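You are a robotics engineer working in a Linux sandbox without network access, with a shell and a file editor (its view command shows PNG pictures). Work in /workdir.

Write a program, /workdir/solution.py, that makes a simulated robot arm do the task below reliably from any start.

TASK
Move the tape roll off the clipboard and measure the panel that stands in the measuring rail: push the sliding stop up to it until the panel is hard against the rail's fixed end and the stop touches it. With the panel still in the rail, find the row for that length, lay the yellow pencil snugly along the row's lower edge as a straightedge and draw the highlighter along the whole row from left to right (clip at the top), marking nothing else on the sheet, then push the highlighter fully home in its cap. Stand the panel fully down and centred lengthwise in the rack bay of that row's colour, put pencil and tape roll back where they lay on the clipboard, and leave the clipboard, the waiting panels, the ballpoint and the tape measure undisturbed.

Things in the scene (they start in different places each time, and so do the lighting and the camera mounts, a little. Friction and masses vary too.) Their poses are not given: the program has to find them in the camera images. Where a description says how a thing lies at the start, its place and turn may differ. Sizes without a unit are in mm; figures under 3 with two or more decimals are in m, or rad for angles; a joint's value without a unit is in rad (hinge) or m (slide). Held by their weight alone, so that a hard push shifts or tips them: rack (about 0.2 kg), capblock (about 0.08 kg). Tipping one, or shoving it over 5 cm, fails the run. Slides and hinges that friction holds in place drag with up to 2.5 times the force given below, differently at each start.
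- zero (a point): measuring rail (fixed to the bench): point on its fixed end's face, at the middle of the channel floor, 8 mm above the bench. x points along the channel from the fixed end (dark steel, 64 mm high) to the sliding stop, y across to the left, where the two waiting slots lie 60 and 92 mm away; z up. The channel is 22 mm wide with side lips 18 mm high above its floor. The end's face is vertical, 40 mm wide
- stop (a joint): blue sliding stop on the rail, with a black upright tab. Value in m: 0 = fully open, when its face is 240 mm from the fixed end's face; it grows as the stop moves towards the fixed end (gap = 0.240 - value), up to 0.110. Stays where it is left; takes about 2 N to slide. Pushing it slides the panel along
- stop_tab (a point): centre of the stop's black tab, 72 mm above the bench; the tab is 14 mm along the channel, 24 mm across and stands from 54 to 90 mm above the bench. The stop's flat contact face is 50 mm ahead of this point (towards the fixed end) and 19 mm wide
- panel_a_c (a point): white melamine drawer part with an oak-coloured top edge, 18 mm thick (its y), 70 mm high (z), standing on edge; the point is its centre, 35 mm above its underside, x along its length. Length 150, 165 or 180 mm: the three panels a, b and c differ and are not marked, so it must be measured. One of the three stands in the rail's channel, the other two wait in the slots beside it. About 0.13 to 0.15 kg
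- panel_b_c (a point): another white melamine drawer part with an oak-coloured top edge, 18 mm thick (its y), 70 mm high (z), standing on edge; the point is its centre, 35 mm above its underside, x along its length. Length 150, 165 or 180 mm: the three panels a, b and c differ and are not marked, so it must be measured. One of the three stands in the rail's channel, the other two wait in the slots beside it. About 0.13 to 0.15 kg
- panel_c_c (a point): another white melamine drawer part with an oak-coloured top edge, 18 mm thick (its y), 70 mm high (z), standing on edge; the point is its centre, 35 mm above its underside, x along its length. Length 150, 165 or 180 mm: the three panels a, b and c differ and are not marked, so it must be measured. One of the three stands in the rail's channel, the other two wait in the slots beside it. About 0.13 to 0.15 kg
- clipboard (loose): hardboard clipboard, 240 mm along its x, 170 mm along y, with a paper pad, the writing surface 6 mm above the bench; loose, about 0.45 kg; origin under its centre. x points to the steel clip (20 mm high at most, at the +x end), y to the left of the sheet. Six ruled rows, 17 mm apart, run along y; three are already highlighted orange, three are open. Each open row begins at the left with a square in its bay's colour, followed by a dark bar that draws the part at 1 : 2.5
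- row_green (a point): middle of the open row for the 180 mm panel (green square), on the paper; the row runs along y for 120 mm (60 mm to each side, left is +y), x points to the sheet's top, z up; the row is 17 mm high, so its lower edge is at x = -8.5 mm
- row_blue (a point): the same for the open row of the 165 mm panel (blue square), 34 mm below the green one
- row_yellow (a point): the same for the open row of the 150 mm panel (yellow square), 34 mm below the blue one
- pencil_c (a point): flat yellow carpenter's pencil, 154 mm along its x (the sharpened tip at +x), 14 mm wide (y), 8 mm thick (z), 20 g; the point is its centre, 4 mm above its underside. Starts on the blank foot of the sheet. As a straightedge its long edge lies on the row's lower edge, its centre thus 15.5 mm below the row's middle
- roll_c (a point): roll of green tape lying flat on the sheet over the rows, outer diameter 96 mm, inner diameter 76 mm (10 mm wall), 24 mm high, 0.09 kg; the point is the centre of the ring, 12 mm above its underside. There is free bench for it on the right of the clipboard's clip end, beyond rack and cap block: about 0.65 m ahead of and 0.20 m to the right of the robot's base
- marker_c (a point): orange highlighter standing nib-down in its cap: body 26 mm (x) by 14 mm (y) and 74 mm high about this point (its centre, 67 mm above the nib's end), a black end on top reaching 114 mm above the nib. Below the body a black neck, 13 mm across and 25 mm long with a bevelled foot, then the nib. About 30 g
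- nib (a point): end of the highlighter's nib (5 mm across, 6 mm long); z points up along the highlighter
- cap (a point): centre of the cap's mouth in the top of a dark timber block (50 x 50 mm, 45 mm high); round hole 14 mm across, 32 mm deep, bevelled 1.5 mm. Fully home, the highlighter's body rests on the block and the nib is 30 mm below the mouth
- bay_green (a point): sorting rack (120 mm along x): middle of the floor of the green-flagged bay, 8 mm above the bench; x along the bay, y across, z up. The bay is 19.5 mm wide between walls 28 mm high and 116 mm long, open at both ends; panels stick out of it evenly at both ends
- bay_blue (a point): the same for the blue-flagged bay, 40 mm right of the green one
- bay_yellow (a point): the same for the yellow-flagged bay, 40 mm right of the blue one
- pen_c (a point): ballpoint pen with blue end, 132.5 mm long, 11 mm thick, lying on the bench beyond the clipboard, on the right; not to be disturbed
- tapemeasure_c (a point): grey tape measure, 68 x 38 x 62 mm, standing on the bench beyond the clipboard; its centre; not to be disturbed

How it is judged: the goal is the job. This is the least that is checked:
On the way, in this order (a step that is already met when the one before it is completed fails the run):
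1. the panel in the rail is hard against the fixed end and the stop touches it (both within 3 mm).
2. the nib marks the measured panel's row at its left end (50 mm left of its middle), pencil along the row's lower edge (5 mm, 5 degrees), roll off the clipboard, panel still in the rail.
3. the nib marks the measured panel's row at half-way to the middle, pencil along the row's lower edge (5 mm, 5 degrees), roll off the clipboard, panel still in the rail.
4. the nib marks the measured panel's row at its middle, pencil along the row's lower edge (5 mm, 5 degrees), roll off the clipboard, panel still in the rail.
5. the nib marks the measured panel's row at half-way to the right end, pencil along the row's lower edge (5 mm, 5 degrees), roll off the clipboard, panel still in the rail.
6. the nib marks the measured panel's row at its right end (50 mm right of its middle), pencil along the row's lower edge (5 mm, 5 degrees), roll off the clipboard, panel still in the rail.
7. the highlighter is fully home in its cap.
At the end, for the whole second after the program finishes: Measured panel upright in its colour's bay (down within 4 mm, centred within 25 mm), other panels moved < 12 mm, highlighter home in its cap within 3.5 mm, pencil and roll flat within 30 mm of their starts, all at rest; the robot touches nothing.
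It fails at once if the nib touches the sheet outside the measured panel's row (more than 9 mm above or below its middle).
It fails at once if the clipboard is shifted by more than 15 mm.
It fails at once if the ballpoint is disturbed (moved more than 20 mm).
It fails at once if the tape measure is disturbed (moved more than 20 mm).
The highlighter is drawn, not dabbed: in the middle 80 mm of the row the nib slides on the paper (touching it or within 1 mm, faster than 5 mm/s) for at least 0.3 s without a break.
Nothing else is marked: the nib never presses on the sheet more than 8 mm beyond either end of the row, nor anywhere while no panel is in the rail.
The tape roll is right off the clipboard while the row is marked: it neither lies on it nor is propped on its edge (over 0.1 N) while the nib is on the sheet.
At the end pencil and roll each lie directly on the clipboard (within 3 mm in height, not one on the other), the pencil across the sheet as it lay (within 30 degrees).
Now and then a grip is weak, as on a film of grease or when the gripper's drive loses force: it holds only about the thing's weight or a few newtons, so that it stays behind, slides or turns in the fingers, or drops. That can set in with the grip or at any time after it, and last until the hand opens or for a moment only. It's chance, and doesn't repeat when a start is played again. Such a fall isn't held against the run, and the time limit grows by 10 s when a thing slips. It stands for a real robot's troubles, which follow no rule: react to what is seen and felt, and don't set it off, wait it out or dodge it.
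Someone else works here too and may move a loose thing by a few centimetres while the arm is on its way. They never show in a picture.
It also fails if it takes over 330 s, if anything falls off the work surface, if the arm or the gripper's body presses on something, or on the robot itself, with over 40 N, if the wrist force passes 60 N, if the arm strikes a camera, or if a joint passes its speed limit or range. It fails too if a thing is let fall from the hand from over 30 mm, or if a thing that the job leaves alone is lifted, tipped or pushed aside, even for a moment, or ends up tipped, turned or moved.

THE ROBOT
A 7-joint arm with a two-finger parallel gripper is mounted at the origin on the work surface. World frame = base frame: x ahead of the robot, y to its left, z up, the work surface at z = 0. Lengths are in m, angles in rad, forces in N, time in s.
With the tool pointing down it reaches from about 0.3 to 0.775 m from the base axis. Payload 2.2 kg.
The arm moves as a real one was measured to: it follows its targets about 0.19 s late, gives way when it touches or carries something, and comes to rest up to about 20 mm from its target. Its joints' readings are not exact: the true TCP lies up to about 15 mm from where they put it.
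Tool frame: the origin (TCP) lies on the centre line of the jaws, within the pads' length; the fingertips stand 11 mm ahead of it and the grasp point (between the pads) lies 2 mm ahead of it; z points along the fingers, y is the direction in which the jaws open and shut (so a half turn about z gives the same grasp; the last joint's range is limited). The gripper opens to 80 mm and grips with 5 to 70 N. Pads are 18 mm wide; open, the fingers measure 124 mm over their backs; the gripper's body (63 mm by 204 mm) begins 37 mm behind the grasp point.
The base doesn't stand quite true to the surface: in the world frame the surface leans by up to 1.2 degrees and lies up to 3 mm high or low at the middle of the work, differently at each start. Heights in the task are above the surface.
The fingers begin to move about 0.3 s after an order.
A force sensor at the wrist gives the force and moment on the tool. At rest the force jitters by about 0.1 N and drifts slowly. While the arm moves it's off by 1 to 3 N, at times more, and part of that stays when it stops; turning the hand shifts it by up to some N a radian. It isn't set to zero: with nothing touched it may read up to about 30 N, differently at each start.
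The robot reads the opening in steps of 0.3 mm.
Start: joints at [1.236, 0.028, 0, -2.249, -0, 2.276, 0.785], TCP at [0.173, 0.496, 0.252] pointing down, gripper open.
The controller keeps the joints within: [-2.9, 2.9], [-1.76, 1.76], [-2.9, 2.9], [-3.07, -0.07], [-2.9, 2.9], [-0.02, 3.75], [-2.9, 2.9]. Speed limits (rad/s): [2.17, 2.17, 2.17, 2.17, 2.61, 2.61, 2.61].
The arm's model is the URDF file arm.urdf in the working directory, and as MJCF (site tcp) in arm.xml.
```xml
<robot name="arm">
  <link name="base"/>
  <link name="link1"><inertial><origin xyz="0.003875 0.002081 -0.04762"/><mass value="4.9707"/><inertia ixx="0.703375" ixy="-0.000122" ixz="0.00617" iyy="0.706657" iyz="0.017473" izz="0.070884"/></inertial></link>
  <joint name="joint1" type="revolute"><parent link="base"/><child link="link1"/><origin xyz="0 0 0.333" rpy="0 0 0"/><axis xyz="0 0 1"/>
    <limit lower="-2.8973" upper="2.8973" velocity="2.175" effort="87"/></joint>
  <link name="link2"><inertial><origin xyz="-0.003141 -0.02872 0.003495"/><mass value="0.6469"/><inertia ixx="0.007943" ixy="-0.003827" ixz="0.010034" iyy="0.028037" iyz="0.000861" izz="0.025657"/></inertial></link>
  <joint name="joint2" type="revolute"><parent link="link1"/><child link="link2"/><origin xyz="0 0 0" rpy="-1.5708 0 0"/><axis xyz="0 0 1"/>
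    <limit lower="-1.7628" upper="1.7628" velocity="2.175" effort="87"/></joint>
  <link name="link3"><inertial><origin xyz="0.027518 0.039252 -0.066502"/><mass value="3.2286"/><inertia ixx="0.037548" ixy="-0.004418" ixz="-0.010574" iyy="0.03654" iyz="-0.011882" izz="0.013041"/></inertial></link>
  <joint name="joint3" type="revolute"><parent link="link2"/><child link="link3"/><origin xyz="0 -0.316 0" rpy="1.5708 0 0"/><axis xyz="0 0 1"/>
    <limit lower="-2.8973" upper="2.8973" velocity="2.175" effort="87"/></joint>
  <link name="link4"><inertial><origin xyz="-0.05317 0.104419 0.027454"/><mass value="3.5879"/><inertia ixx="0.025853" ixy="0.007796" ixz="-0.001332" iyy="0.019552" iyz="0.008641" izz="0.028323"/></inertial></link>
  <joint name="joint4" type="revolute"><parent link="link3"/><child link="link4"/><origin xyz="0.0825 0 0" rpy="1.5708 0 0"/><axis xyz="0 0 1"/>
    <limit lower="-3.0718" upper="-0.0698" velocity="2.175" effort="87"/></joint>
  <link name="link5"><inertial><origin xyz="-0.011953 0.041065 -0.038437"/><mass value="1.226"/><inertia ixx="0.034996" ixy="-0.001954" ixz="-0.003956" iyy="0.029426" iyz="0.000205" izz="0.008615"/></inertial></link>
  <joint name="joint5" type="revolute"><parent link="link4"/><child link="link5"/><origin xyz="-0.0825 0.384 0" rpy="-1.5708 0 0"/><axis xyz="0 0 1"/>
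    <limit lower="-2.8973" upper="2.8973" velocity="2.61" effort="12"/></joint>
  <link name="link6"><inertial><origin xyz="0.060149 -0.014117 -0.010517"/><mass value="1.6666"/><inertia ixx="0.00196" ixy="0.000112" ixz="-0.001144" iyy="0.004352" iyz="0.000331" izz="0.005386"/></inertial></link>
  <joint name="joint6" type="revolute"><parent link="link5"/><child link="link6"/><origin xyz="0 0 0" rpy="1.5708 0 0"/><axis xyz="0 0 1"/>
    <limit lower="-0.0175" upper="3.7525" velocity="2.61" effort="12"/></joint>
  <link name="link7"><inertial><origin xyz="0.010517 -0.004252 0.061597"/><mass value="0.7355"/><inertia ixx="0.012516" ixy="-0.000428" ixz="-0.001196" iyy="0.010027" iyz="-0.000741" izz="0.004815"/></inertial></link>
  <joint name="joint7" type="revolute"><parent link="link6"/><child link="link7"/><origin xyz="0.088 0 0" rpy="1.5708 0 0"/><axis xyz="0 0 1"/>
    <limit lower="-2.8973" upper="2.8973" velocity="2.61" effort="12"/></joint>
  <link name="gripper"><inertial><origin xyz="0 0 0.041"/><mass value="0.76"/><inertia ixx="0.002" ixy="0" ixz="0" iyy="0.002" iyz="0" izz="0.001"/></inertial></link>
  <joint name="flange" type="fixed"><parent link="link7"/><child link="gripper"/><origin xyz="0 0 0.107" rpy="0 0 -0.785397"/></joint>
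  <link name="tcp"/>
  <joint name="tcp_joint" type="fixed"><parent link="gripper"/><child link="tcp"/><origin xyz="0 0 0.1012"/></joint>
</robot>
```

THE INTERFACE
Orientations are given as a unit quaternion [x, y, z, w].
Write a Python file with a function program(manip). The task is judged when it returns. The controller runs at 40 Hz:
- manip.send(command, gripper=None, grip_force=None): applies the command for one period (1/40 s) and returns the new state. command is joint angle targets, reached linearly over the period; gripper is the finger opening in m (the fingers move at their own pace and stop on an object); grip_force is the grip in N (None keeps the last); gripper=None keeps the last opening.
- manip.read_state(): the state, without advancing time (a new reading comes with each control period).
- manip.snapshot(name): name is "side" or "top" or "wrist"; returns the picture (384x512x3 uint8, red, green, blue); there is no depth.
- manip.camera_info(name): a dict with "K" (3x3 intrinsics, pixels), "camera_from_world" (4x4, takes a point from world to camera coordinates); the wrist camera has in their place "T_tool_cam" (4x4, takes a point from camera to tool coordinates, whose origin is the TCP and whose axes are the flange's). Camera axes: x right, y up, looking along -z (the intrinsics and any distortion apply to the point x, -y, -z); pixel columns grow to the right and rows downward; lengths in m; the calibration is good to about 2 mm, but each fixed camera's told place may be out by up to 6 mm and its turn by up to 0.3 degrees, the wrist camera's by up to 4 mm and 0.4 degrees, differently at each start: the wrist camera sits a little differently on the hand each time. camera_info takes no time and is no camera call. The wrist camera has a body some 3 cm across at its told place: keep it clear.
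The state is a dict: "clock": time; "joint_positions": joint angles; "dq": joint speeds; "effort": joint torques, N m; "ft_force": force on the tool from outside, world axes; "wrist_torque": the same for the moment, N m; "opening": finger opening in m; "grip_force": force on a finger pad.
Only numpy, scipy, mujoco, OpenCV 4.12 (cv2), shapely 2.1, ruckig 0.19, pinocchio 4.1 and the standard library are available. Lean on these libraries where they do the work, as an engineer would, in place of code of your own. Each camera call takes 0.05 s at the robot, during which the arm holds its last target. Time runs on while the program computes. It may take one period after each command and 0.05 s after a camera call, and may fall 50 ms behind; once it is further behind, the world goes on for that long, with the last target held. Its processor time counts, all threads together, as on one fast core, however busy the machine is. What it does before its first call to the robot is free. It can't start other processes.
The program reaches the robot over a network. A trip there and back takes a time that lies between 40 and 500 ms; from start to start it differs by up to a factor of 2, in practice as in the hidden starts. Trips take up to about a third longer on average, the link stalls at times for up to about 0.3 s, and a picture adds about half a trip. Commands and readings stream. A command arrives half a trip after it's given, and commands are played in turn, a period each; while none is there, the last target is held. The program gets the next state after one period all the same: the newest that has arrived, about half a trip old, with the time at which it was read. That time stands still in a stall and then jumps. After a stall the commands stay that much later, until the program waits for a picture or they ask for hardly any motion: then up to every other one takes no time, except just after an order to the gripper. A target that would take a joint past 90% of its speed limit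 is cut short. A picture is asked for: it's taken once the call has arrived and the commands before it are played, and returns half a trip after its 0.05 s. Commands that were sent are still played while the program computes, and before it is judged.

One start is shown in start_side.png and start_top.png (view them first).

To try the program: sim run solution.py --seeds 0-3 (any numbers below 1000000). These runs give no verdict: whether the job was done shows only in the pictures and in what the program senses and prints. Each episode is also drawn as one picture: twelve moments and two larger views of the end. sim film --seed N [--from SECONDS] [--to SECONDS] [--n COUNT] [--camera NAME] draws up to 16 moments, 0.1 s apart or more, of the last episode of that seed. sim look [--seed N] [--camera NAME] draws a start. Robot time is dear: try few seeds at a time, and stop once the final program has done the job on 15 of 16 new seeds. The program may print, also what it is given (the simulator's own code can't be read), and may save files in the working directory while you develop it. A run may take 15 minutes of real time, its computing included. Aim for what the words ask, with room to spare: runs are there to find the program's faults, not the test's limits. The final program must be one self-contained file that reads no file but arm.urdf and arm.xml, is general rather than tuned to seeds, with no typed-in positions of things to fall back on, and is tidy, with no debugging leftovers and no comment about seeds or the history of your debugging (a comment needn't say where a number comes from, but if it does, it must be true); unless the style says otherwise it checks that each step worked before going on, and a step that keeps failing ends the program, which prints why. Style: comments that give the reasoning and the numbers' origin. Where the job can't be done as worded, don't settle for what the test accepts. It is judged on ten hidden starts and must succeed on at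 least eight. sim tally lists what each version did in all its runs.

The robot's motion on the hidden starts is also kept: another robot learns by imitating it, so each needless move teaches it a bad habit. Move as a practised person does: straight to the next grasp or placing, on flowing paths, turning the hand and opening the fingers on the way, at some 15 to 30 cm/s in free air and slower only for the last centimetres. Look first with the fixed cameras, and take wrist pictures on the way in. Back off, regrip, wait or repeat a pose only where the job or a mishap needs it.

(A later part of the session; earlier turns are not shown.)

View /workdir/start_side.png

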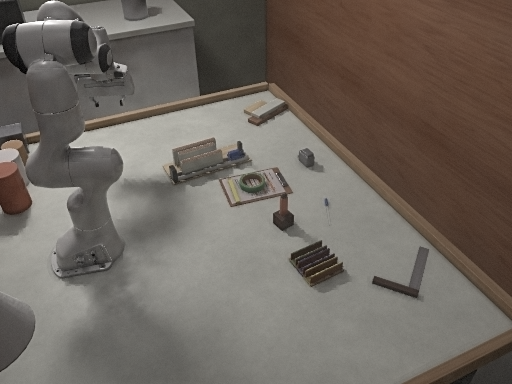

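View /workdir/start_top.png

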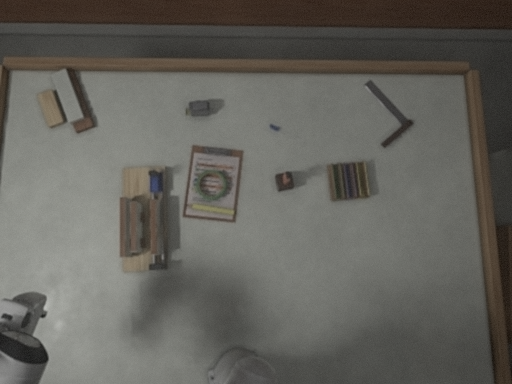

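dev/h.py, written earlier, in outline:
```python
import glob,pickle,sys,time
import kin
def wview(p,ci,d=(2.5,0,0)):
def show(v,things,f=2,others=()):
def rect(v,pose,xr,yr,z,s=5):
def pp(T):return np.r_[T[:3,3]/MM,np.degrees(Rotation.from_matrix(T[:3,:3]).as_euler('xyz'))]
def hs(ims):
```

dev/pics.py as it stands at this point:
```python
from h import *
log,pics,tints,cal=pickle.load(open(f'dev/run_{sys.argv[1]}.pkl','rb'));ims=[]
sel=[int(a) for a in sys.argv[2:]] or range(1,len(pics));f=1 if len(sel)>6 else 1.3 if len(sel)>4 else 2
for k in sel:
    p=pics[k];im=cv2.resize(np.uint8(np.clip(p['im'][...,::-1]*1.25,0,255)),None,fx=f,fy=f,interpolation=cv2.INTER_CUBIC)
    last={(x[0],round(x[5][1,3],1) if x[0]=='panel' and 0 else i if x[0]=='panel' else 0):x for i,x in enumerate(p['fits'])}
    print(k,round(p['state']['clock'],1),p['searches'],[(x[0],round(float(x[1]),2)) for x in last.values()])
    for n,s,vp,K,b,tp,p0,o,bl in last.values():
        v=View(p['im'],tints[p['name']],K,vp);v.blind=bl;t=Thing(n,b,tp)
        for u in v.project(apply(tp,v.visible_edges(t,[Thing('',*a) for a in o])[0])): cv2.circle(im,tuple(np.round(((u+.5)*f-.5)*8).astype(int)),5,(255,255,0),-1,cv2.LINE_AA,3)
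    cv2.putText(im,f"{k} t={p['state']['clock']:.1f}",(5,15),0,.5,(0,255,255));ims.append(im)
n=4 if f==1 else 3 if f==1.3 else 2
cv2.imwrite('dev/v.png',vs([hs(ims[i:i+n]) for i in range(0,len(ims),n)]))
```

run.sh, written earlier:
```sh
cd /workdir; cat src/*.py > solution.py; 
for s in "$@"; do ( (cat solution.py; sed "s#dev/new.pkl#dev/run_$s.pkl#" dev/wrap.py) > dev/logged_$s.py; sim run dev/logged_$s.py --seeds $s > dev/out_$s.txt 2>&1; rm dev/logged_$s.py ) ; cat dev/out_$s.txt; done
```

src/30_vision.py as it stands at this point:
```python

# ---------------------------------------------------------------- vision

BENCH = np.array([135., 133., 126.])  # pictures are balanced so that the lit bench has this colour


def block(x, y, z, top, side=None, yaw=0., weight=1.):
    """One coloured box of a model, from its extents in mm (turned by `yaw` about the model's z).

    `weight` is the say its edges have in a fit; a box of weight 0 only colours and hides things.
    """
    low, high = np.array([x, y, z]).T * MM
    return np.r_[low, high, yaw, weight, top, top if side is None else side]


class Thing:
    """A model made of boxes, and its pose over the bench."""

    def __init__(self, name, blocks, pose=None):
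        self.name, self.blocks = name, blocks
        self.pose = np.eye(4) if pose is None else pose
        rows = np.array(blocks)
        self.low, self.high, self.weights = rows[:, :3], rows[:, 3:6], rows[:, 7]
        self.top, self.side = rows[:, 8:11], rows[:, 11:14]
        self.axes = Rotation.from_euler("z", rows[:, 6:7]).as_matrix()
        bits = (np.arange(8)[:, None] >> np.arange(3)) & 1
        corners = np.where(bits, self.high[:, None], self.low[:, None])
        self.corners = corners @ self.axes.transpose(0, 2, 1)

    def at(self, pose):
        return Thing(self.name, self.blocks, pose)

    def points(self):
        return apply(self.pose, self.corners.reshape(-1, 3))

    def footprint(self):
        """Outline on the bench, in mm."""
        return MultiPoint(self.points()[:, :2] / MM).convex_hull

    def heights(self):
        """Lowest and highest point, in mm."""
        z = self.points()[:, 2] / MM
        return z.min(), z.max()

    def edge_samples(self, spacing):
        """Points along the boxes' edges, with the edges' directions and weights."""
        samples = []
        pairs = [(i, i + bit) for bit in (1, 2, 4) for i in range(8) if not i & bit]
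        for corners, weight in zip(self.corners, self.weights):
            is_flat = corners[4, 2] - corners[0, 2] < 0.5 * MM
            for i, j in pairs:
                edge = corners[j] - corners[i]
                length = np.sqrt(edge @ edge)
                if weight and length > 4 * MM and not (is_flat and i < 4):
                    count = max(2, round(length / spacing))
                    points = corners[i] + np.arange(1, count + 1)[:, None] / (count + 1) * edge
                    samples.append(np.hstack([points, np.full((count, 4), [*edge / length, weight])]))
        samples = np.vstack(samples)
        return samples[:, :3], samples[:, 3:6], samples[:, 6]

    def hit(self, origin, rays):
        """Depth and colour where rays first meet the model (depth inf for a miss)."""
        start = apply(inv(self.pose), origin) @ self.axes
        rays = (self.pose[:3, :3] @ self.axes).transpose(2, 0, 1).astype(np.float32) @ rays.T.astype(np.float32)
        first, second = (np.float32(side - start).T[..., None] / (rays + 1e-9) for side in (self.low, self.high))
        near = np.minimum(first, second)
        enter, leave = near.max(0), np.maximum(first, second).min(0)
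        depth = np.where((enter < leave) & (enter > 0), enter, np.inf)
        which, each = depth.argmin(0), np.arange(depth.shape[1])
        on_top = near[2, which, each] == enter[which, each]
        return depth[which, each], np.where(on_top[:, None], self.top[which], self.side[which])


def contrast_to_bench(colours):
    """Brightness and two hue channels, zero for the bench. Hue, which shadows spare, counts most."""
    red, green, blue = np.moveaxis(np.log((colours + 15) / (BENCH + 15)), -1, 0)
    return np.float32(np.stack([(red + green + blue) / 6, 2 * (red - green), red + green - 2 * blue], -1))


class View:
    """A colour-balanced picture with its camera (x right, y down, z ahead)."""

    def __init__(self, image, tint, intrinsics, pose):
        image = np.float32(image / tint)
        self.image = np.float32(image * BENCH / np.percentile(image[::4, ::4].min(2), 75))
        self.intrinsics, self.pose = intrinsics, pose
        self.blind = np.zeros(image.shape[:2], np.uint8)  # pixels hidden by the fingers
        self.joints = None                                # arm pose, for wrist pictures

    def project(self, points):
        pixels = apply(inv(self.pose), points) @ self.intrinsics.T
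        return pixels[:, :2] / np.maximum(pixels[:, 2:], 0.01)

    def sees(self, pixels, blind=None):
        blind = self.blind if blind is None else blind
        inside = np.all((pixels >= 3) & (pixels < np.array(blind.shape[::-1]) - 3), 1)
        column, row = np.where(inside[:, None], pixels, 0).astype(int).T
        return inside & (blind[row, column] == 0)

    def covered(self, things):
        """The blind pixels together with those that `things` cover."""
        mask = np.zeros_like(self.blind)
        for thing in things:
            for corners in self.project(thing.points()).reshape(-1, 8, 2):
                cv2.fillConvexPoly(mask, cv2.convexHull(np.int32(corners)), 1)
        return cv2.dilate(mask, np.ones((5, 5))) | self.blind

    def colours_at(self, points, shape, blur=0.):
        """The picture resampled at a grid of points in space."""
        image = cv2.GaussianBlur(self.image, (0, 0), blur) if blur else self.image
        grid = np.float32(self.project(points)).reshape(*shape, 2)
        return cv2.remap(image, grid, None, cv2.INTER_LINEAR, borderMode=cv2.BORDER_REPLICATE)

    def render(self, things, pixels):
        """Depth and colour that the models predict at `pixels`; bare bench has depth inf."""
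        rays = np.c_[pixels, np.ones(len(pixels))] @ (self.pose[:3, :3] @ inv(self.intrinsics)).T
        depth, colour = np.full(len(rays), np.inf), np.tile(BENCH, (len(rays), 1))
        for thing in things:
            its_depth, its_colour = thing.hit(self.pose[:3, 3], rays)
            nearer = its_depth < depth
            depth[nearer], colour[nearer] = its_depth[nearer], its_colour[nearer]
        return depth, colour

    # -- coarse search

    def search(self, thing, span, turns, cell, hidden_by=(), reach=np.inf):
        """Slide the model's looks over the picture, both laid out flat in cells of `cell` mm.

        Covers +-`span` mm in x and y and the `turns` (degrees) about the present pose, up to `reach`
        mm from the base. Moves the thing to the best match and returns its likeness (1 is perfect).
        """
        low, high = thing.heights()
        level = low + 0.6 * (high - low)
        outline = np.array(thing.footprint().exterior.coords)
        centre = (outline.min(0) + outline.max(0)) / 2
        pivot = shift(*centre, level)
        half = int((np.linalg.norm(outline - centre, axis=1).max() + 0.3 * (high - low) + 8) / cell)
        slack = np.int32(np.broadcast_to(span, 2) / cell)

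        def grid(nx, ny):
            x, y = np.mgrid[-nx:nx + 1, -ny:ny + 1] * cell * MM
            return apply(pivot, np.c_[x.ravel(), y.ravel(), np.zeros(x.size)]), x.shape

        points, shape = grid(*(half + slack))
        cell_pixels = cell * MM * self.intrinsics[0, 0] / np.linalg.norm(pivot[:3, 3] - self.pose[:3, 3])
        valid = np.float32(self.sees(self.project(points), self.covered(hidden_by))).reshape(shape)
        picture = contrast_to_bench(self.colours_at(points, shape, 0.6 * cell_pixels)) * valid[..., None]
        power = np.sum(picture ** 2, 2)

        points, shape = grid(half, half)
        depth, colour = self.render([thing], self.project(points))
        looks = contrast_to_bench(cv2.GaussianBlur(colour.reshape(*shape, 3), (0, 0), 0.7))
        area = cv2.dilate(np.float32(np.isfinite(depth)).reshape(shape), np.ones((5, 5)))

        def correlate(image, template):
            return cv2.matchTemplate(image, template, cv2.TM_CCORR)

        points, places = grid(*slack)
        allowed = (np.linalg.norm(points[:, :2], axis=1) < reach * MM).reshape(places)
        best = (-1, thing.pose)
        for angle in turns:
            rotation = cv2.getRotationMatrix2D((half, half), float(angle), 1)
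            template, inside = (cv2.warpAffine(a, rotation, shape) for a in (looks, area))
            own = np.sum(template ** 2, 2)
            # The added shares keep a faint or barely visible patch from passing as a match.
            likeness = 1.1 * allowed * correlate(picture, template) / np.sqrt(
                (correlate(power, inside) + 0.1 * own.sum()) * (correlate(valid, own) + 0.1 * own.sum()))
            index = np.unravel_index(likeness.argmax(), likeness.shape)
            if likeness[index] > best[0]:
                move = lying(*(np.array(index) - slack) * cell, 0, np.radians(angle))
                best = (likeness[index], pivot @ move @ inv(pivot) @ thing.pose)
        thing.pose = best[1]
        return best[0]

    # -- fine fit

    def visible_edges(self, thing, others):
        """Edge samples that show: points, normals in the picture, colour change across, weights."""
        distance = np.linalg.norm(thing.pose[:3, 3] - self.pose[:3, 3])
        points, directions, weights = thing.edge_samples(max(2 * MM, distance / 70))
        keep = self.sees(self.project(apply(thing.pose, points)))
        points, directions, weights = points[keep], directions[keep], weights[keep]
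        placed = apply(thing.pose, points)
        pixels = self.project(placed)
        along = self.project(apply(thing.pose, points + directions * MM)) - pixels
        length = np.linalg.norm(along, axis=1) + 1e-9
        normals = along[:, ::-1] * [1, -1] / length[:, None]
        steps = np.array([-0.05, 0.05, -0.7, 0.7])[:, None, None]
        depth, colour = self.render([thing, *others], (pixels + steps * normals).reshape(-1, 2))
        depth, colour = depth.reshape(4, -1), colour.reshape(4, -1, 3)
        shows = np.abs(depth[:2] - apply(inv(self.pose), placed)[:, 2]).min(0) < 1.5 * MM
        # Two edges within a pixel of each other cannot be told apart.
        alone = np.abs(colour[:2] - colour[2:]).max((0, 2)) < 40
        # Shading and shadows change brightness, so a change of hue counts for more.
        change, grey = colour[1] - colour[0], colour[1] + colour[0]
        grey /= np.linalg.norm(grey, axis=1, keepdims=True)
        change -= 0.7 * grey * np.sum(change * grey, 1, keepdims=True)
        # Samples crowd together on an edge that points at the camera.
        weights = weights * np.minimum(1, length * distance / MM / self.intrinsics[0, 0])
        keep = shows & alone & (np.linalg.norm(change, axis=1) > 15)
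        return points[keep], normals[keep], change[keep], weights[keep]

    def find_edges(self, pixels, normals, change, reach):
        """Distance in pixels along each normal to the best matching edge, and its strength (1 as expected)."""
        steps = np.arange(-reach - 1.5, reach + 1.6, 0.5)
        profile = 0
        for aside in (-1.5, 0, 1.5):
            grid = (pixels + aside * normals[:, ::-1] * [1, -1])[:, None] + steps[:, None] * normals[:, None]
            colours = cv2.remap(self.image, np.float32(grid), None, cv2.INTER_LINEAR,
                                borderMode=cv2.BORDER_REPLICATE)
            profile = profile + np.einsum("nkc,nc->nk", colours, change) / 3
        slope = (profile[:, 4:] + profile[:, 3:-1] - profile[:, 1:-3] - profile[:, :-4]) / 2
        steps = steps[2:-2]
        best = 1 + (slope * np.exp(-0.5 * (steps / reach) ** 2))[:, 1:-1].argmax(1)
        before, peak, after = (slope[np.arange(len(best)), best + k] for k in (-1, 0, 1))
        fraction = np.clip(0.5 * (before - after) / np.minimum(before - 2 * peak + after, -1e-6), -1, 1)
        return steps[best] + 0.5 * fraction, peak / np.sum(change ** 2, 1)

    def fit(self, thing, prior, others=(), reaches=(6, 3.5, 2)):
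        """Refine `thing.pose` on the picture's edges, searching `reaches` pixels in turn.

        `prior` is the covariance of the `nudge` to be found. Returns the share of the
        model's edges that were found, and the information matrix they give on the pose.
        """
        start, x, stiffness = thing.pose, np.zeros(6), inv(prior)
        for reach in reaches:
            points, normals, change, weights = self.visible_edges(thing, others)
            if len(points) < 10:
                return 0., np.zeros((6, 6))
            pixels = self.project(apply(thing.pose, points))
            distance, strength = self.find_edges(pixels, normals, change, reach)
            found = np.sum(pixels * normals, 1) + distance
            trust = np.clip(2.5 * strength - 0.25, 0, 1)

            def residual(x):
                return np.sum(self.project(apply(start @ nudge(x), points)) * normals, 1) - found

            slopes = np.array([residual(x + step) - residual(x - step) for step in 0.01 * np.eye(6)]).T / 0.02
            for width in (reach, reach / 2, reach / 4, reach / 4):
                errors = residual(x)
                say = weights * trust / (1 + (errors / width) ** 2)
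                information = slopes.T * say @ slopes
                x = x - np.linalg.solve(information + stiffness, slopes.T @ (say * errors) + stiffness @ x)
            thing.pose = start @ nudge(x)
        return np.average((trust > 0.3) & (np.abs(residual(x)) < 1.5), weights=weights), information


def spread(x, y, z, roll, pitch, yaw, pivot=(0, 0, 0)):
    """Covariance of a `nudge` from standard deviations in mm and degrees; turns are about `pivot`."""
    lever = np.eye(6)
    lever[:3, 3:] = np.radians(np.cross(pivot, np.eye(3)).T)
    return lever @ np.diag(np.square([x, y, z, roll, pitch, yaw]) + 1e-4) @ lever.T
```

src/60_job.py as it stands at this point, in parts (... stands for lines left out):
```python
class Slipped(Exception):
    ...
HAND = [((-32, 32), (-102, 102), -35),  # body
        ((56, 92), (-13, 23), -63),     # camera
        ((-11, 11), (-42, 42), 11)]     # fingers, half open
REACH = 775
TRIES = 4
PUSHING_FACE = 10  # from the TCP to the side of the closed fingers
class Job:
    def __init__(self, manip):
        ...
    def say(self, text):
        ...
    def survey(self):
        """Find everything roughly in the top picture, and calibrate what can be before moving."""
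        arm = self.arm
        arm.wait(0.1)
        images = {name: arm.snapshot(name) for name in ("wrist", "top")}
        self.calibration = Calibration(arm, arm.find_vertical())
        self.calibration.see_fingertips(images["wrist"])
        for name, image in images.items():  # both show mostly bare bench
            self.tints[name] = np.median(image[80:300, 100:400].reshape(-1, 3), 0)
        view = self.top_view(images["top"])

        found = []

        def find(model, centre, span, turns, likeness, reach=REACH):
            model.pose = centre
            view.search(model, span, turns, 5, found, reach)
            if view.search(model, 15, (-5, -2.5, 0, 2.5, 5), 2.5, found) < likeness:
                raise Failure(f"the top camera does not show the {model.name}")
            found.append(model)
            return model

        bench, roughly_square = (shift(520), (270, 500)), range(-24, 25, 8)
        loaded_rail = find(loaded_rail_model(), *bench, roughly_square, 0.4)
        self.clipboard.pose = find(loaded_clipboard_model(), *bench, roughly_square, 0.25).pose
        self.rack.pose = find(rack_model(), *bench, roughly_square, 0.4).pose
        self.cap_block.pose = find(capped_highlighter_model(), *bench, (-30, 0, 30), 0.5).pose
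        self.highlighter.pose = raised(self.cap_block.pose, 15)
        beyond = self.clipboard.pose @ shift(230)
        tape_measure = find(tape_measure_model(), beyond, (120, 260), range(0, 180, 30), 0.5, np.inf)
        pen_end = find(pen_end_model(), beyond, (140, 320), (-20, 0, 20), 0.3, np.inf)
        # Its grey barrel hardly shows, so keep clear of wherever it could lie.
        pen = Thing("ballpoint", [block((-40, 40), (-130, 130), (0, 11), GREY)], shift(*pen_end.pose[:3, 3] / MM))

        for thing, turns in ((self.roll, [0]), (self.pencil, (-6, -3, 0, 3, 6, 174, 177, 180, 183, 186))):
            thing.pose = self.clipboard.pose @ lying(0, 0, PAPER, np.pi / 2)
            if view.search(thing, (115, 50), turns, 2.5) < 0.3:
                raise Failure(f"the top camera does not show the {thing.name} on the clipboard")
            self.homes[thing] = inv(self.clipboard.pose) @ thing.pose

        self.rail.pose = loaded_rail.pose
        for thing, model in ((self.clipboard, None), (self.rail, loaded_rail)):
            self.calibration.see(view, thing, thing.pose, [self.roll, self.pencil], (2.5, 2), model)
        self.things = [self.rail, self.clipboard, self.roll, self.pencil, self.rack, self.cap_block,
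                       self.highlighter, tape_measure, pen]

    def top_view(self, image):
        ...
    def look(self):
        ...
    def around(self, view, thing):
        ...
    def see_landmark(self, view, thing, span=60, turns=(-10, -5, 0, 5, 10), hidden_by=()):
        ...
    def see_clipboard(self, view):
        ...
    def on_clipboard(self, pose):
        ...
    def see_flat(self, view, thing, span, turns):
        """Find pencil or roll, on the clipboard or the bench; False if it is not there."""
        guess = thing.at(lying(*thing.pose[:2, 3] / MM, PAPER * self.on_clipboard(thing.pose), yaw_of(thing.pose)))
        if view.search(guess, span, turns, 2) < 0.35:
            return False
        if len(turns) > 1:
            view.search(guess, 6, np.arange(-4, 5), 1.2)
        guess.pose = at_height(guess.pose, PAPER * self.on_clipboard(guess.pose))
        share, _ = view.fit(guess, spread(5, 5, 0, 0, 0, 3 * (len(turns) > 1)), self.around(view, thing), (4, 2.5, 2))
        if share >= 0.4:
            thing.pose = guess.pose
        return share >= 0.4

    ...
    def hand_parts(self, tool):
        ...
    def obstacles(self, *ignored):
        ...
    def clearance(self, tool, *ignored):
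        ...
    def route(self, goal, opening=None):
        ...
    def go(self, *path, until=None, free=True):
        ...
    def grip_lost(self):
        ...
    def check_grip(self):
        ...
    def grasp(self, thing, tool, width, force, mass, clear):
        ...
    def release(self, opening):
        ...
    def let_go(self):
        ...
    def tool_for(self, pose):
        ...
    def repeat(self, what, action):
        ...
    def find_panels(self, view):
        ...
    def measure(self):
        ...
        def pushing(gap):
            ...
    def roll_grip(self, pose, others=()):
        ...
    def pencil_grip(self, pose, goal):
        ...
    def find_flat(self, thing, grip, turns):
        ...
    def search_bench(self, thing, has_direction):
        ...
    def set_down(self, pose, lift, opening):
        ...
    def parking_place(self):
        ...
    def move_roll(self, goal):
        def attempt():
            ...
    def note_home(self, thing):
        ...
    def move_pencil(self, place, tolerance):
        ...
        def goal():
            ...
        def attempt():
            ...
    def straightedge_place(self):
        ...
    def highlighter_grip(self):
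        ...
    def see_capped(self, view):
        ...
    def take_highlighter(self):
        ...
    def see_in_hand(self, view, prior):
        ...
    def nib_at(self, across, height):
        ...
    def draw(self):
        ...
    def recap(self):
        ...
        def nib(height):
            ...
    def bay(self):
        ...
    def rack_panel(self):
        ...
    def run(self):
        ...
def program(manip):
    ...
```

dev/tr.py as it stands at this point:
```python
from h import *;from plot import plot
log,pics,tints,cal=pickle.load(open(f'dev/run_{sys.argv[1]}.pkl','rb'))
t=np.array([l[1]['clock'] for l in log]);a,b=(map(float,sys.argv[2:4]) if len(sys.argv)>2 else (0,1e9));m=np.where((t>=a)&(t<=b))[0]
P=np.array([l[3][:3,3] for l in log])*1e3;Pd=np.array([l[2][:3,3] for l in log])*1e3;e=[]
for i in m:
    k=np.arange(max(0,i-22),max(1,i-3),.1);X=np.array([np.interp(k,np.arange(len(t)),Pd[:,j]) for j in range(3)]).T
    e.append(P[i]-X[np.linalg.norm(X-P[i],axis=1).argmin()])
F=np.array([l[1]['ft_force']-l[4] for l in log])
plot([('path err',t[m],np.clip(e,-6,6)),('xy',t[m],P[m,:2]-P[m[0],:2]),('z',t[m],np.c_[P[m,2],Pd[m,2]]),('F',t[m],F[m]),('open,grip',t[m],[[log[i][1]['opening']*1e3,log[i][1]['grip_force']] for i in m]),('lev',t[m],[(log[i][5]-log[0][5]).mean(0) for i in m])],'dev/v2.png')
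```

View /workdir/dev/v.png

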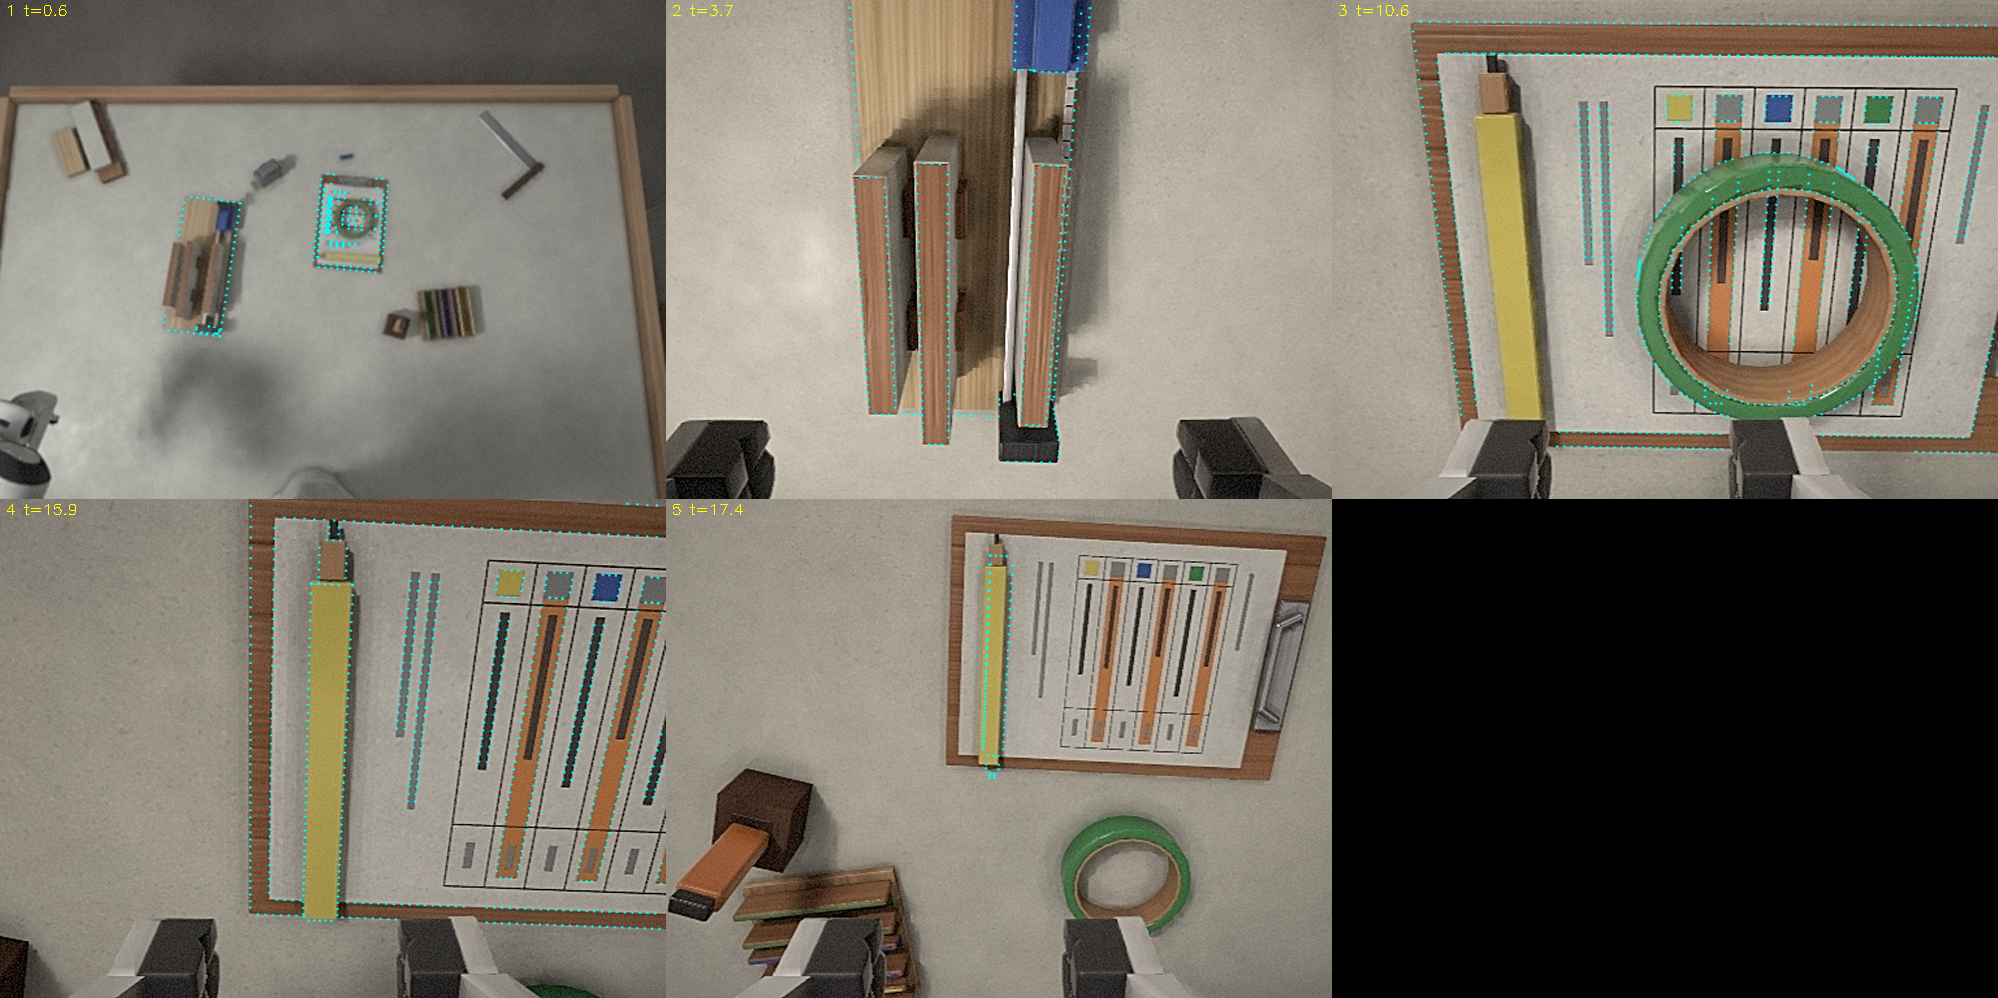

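```bash
cd /workdir; python3 - <<'E'
s=open('src/30_vision.py').read()
a=s.index("        # Shading and shadows change brightness");b=s.index("        # Samples crowd")
s=s[:a]+'''        # Shadows make brightness edges of their own, so go by hue wherever there is enough of it.
        change, grey = colour[1] - colour[0], BENCH / np.linalg.norm(BENCH)
        brightness = np.outer(change @ grey, grey)
        hue = change - brightness
        change = hue + brightness * np.interp(np.linalg.norm(hue, axis=1), (20, 45), (0.3, 0.03))[:, None]
'''+s[b:]
open('src/30_vision.py','w').write(s)
s=open('src/60_job.py').read()
s=s.replace('''            view.search(guess, 6, np.arange(-4, 5), 1.2)''','''            view.search(guess, 20, [*range(-4, 5, 2), *range(176, 185, 2)], 1.5)  # tells tip from end''')
s=s.replace("(-6, -3, 0, 3, 6, 174, 177, 180, 183, 186)","(-6, -3, 0, 3, 6)")
open('src/60_job.py','w').write(s)
E
cat > dev/refit.py <<'E'
from h import *
log,pics,tints,cal=pickle.load(open(f'dev/run_{sys.argv[1]}.pkl','rb'))
for k,p in enumerate(pics):
    out=[]
    for n,s,vp,K,b,tp,p0,o,bl in p['fits']:
        v=View(p['im'],tints[p['name']],K,vp);v.blind=bl;t=Thing(n,b,p0)
        r=v.fit(t,spread(5,5,.3,.1,.1,3),[Thing('',*a) for a in o])[0];out.append(f'{n} {s:.2f}>{r:.2f} {difference(tp,t.pose)[[0,1,5]].round(1)}')
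    print(k,*out,sep=' | ')
E
python3 dev/refit.py 0;  bash dev/run.sh 0; python3 dev/pics.py 0; python3 dev/tr.py 0
```

View /workdir/dev/v.png

View /workdir/dev/v2.png

```text
0
1 | clipboard 0.73>0.48 [ 1.2 -0.1 -0.2] | rail 0.76>0.38 [1.5 2.3 0.1]
2 | panel 0.77>0.70 [-0.1  0.1 -0. ] | panel 1.00>0.96 [ 0.2 -0.   0. ] | panel 0.97>0.95 [-1.  -0.2  0. ] | rail 0.47>0.32 [-0.2  0.2 -0.1] | stop 0.51>0.09 [-0.2  1.5 -0.2]
3 | clipboard 0.90>0.39 [-0.5  0.  -0. ] | tape roll 0.80>0.27 [-0.  -0.1  0.8]
4 | clipboard 0.99>0.98 [ 0.1 -0.1  0. ] | pencil 0.37>0.46 [ 1.6 -0.1  0.1]
5 | pencil 0.38>0.35 [-6.4 -2.9  0.5]
seed 0: ran (13.42 s, 0.74 s of it while the program computed)
  peaks (forces smoothed over 0.04 s; joint_speed as a share of its limit): {'wrist_N': 13.61, 'joint_speed': 0.65}
  printed:
      7.3 s  stop home with 13 N at 167.6 mm; the panel looks 165 mm long
     12.0 s  giving up: the tape roll is nowhere to be seen
    cal [0.15, 0.33, 0.24, -0.16, 1.14, -0.67, -1.34, -1.06, -1.24, -0.76, -0.0, 0.04, 0.06, 0.76, 1.54, 0.03, -0.11, 0.06, 0.02, 2.44, 0.47, -0.1]
seed 0 drawn, picture: /workdir/pics/film_29_0.png
1 run
1 0.6 [('rail', 0.77), ('rail', 0.78), ('clipboard', 0.65), ('clipboard', 0.64), ('rack', 0.72), ('rack', 0.74), ('cap block', 0.84), ('cap block', 0.81), ('tape measure', 0.84), ('tape measure', 0.89), ('ballpoint', 0.78), ('ballpoint', 0.75), ('tape roll', 0.52), ('pencil', 0.78)] [('clipboard', 0.48), ('rail', 0.4)]
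2 3.8 [('rail', 0.85), ('stop', 0.92)] [('panel', 0.67), ('panel', 0.99), ('panel', 0.97), ('rail', 0.46), ('stop', 0.42)]
3 10.6 [('clipboard', 0.5), ('tape roll', 0.86)] [('clipboard', 0.83), ('tape roll', 0.25)]
4 12.0 [('tape roll', 0.8)] [('tape roll', 0.27)]
```

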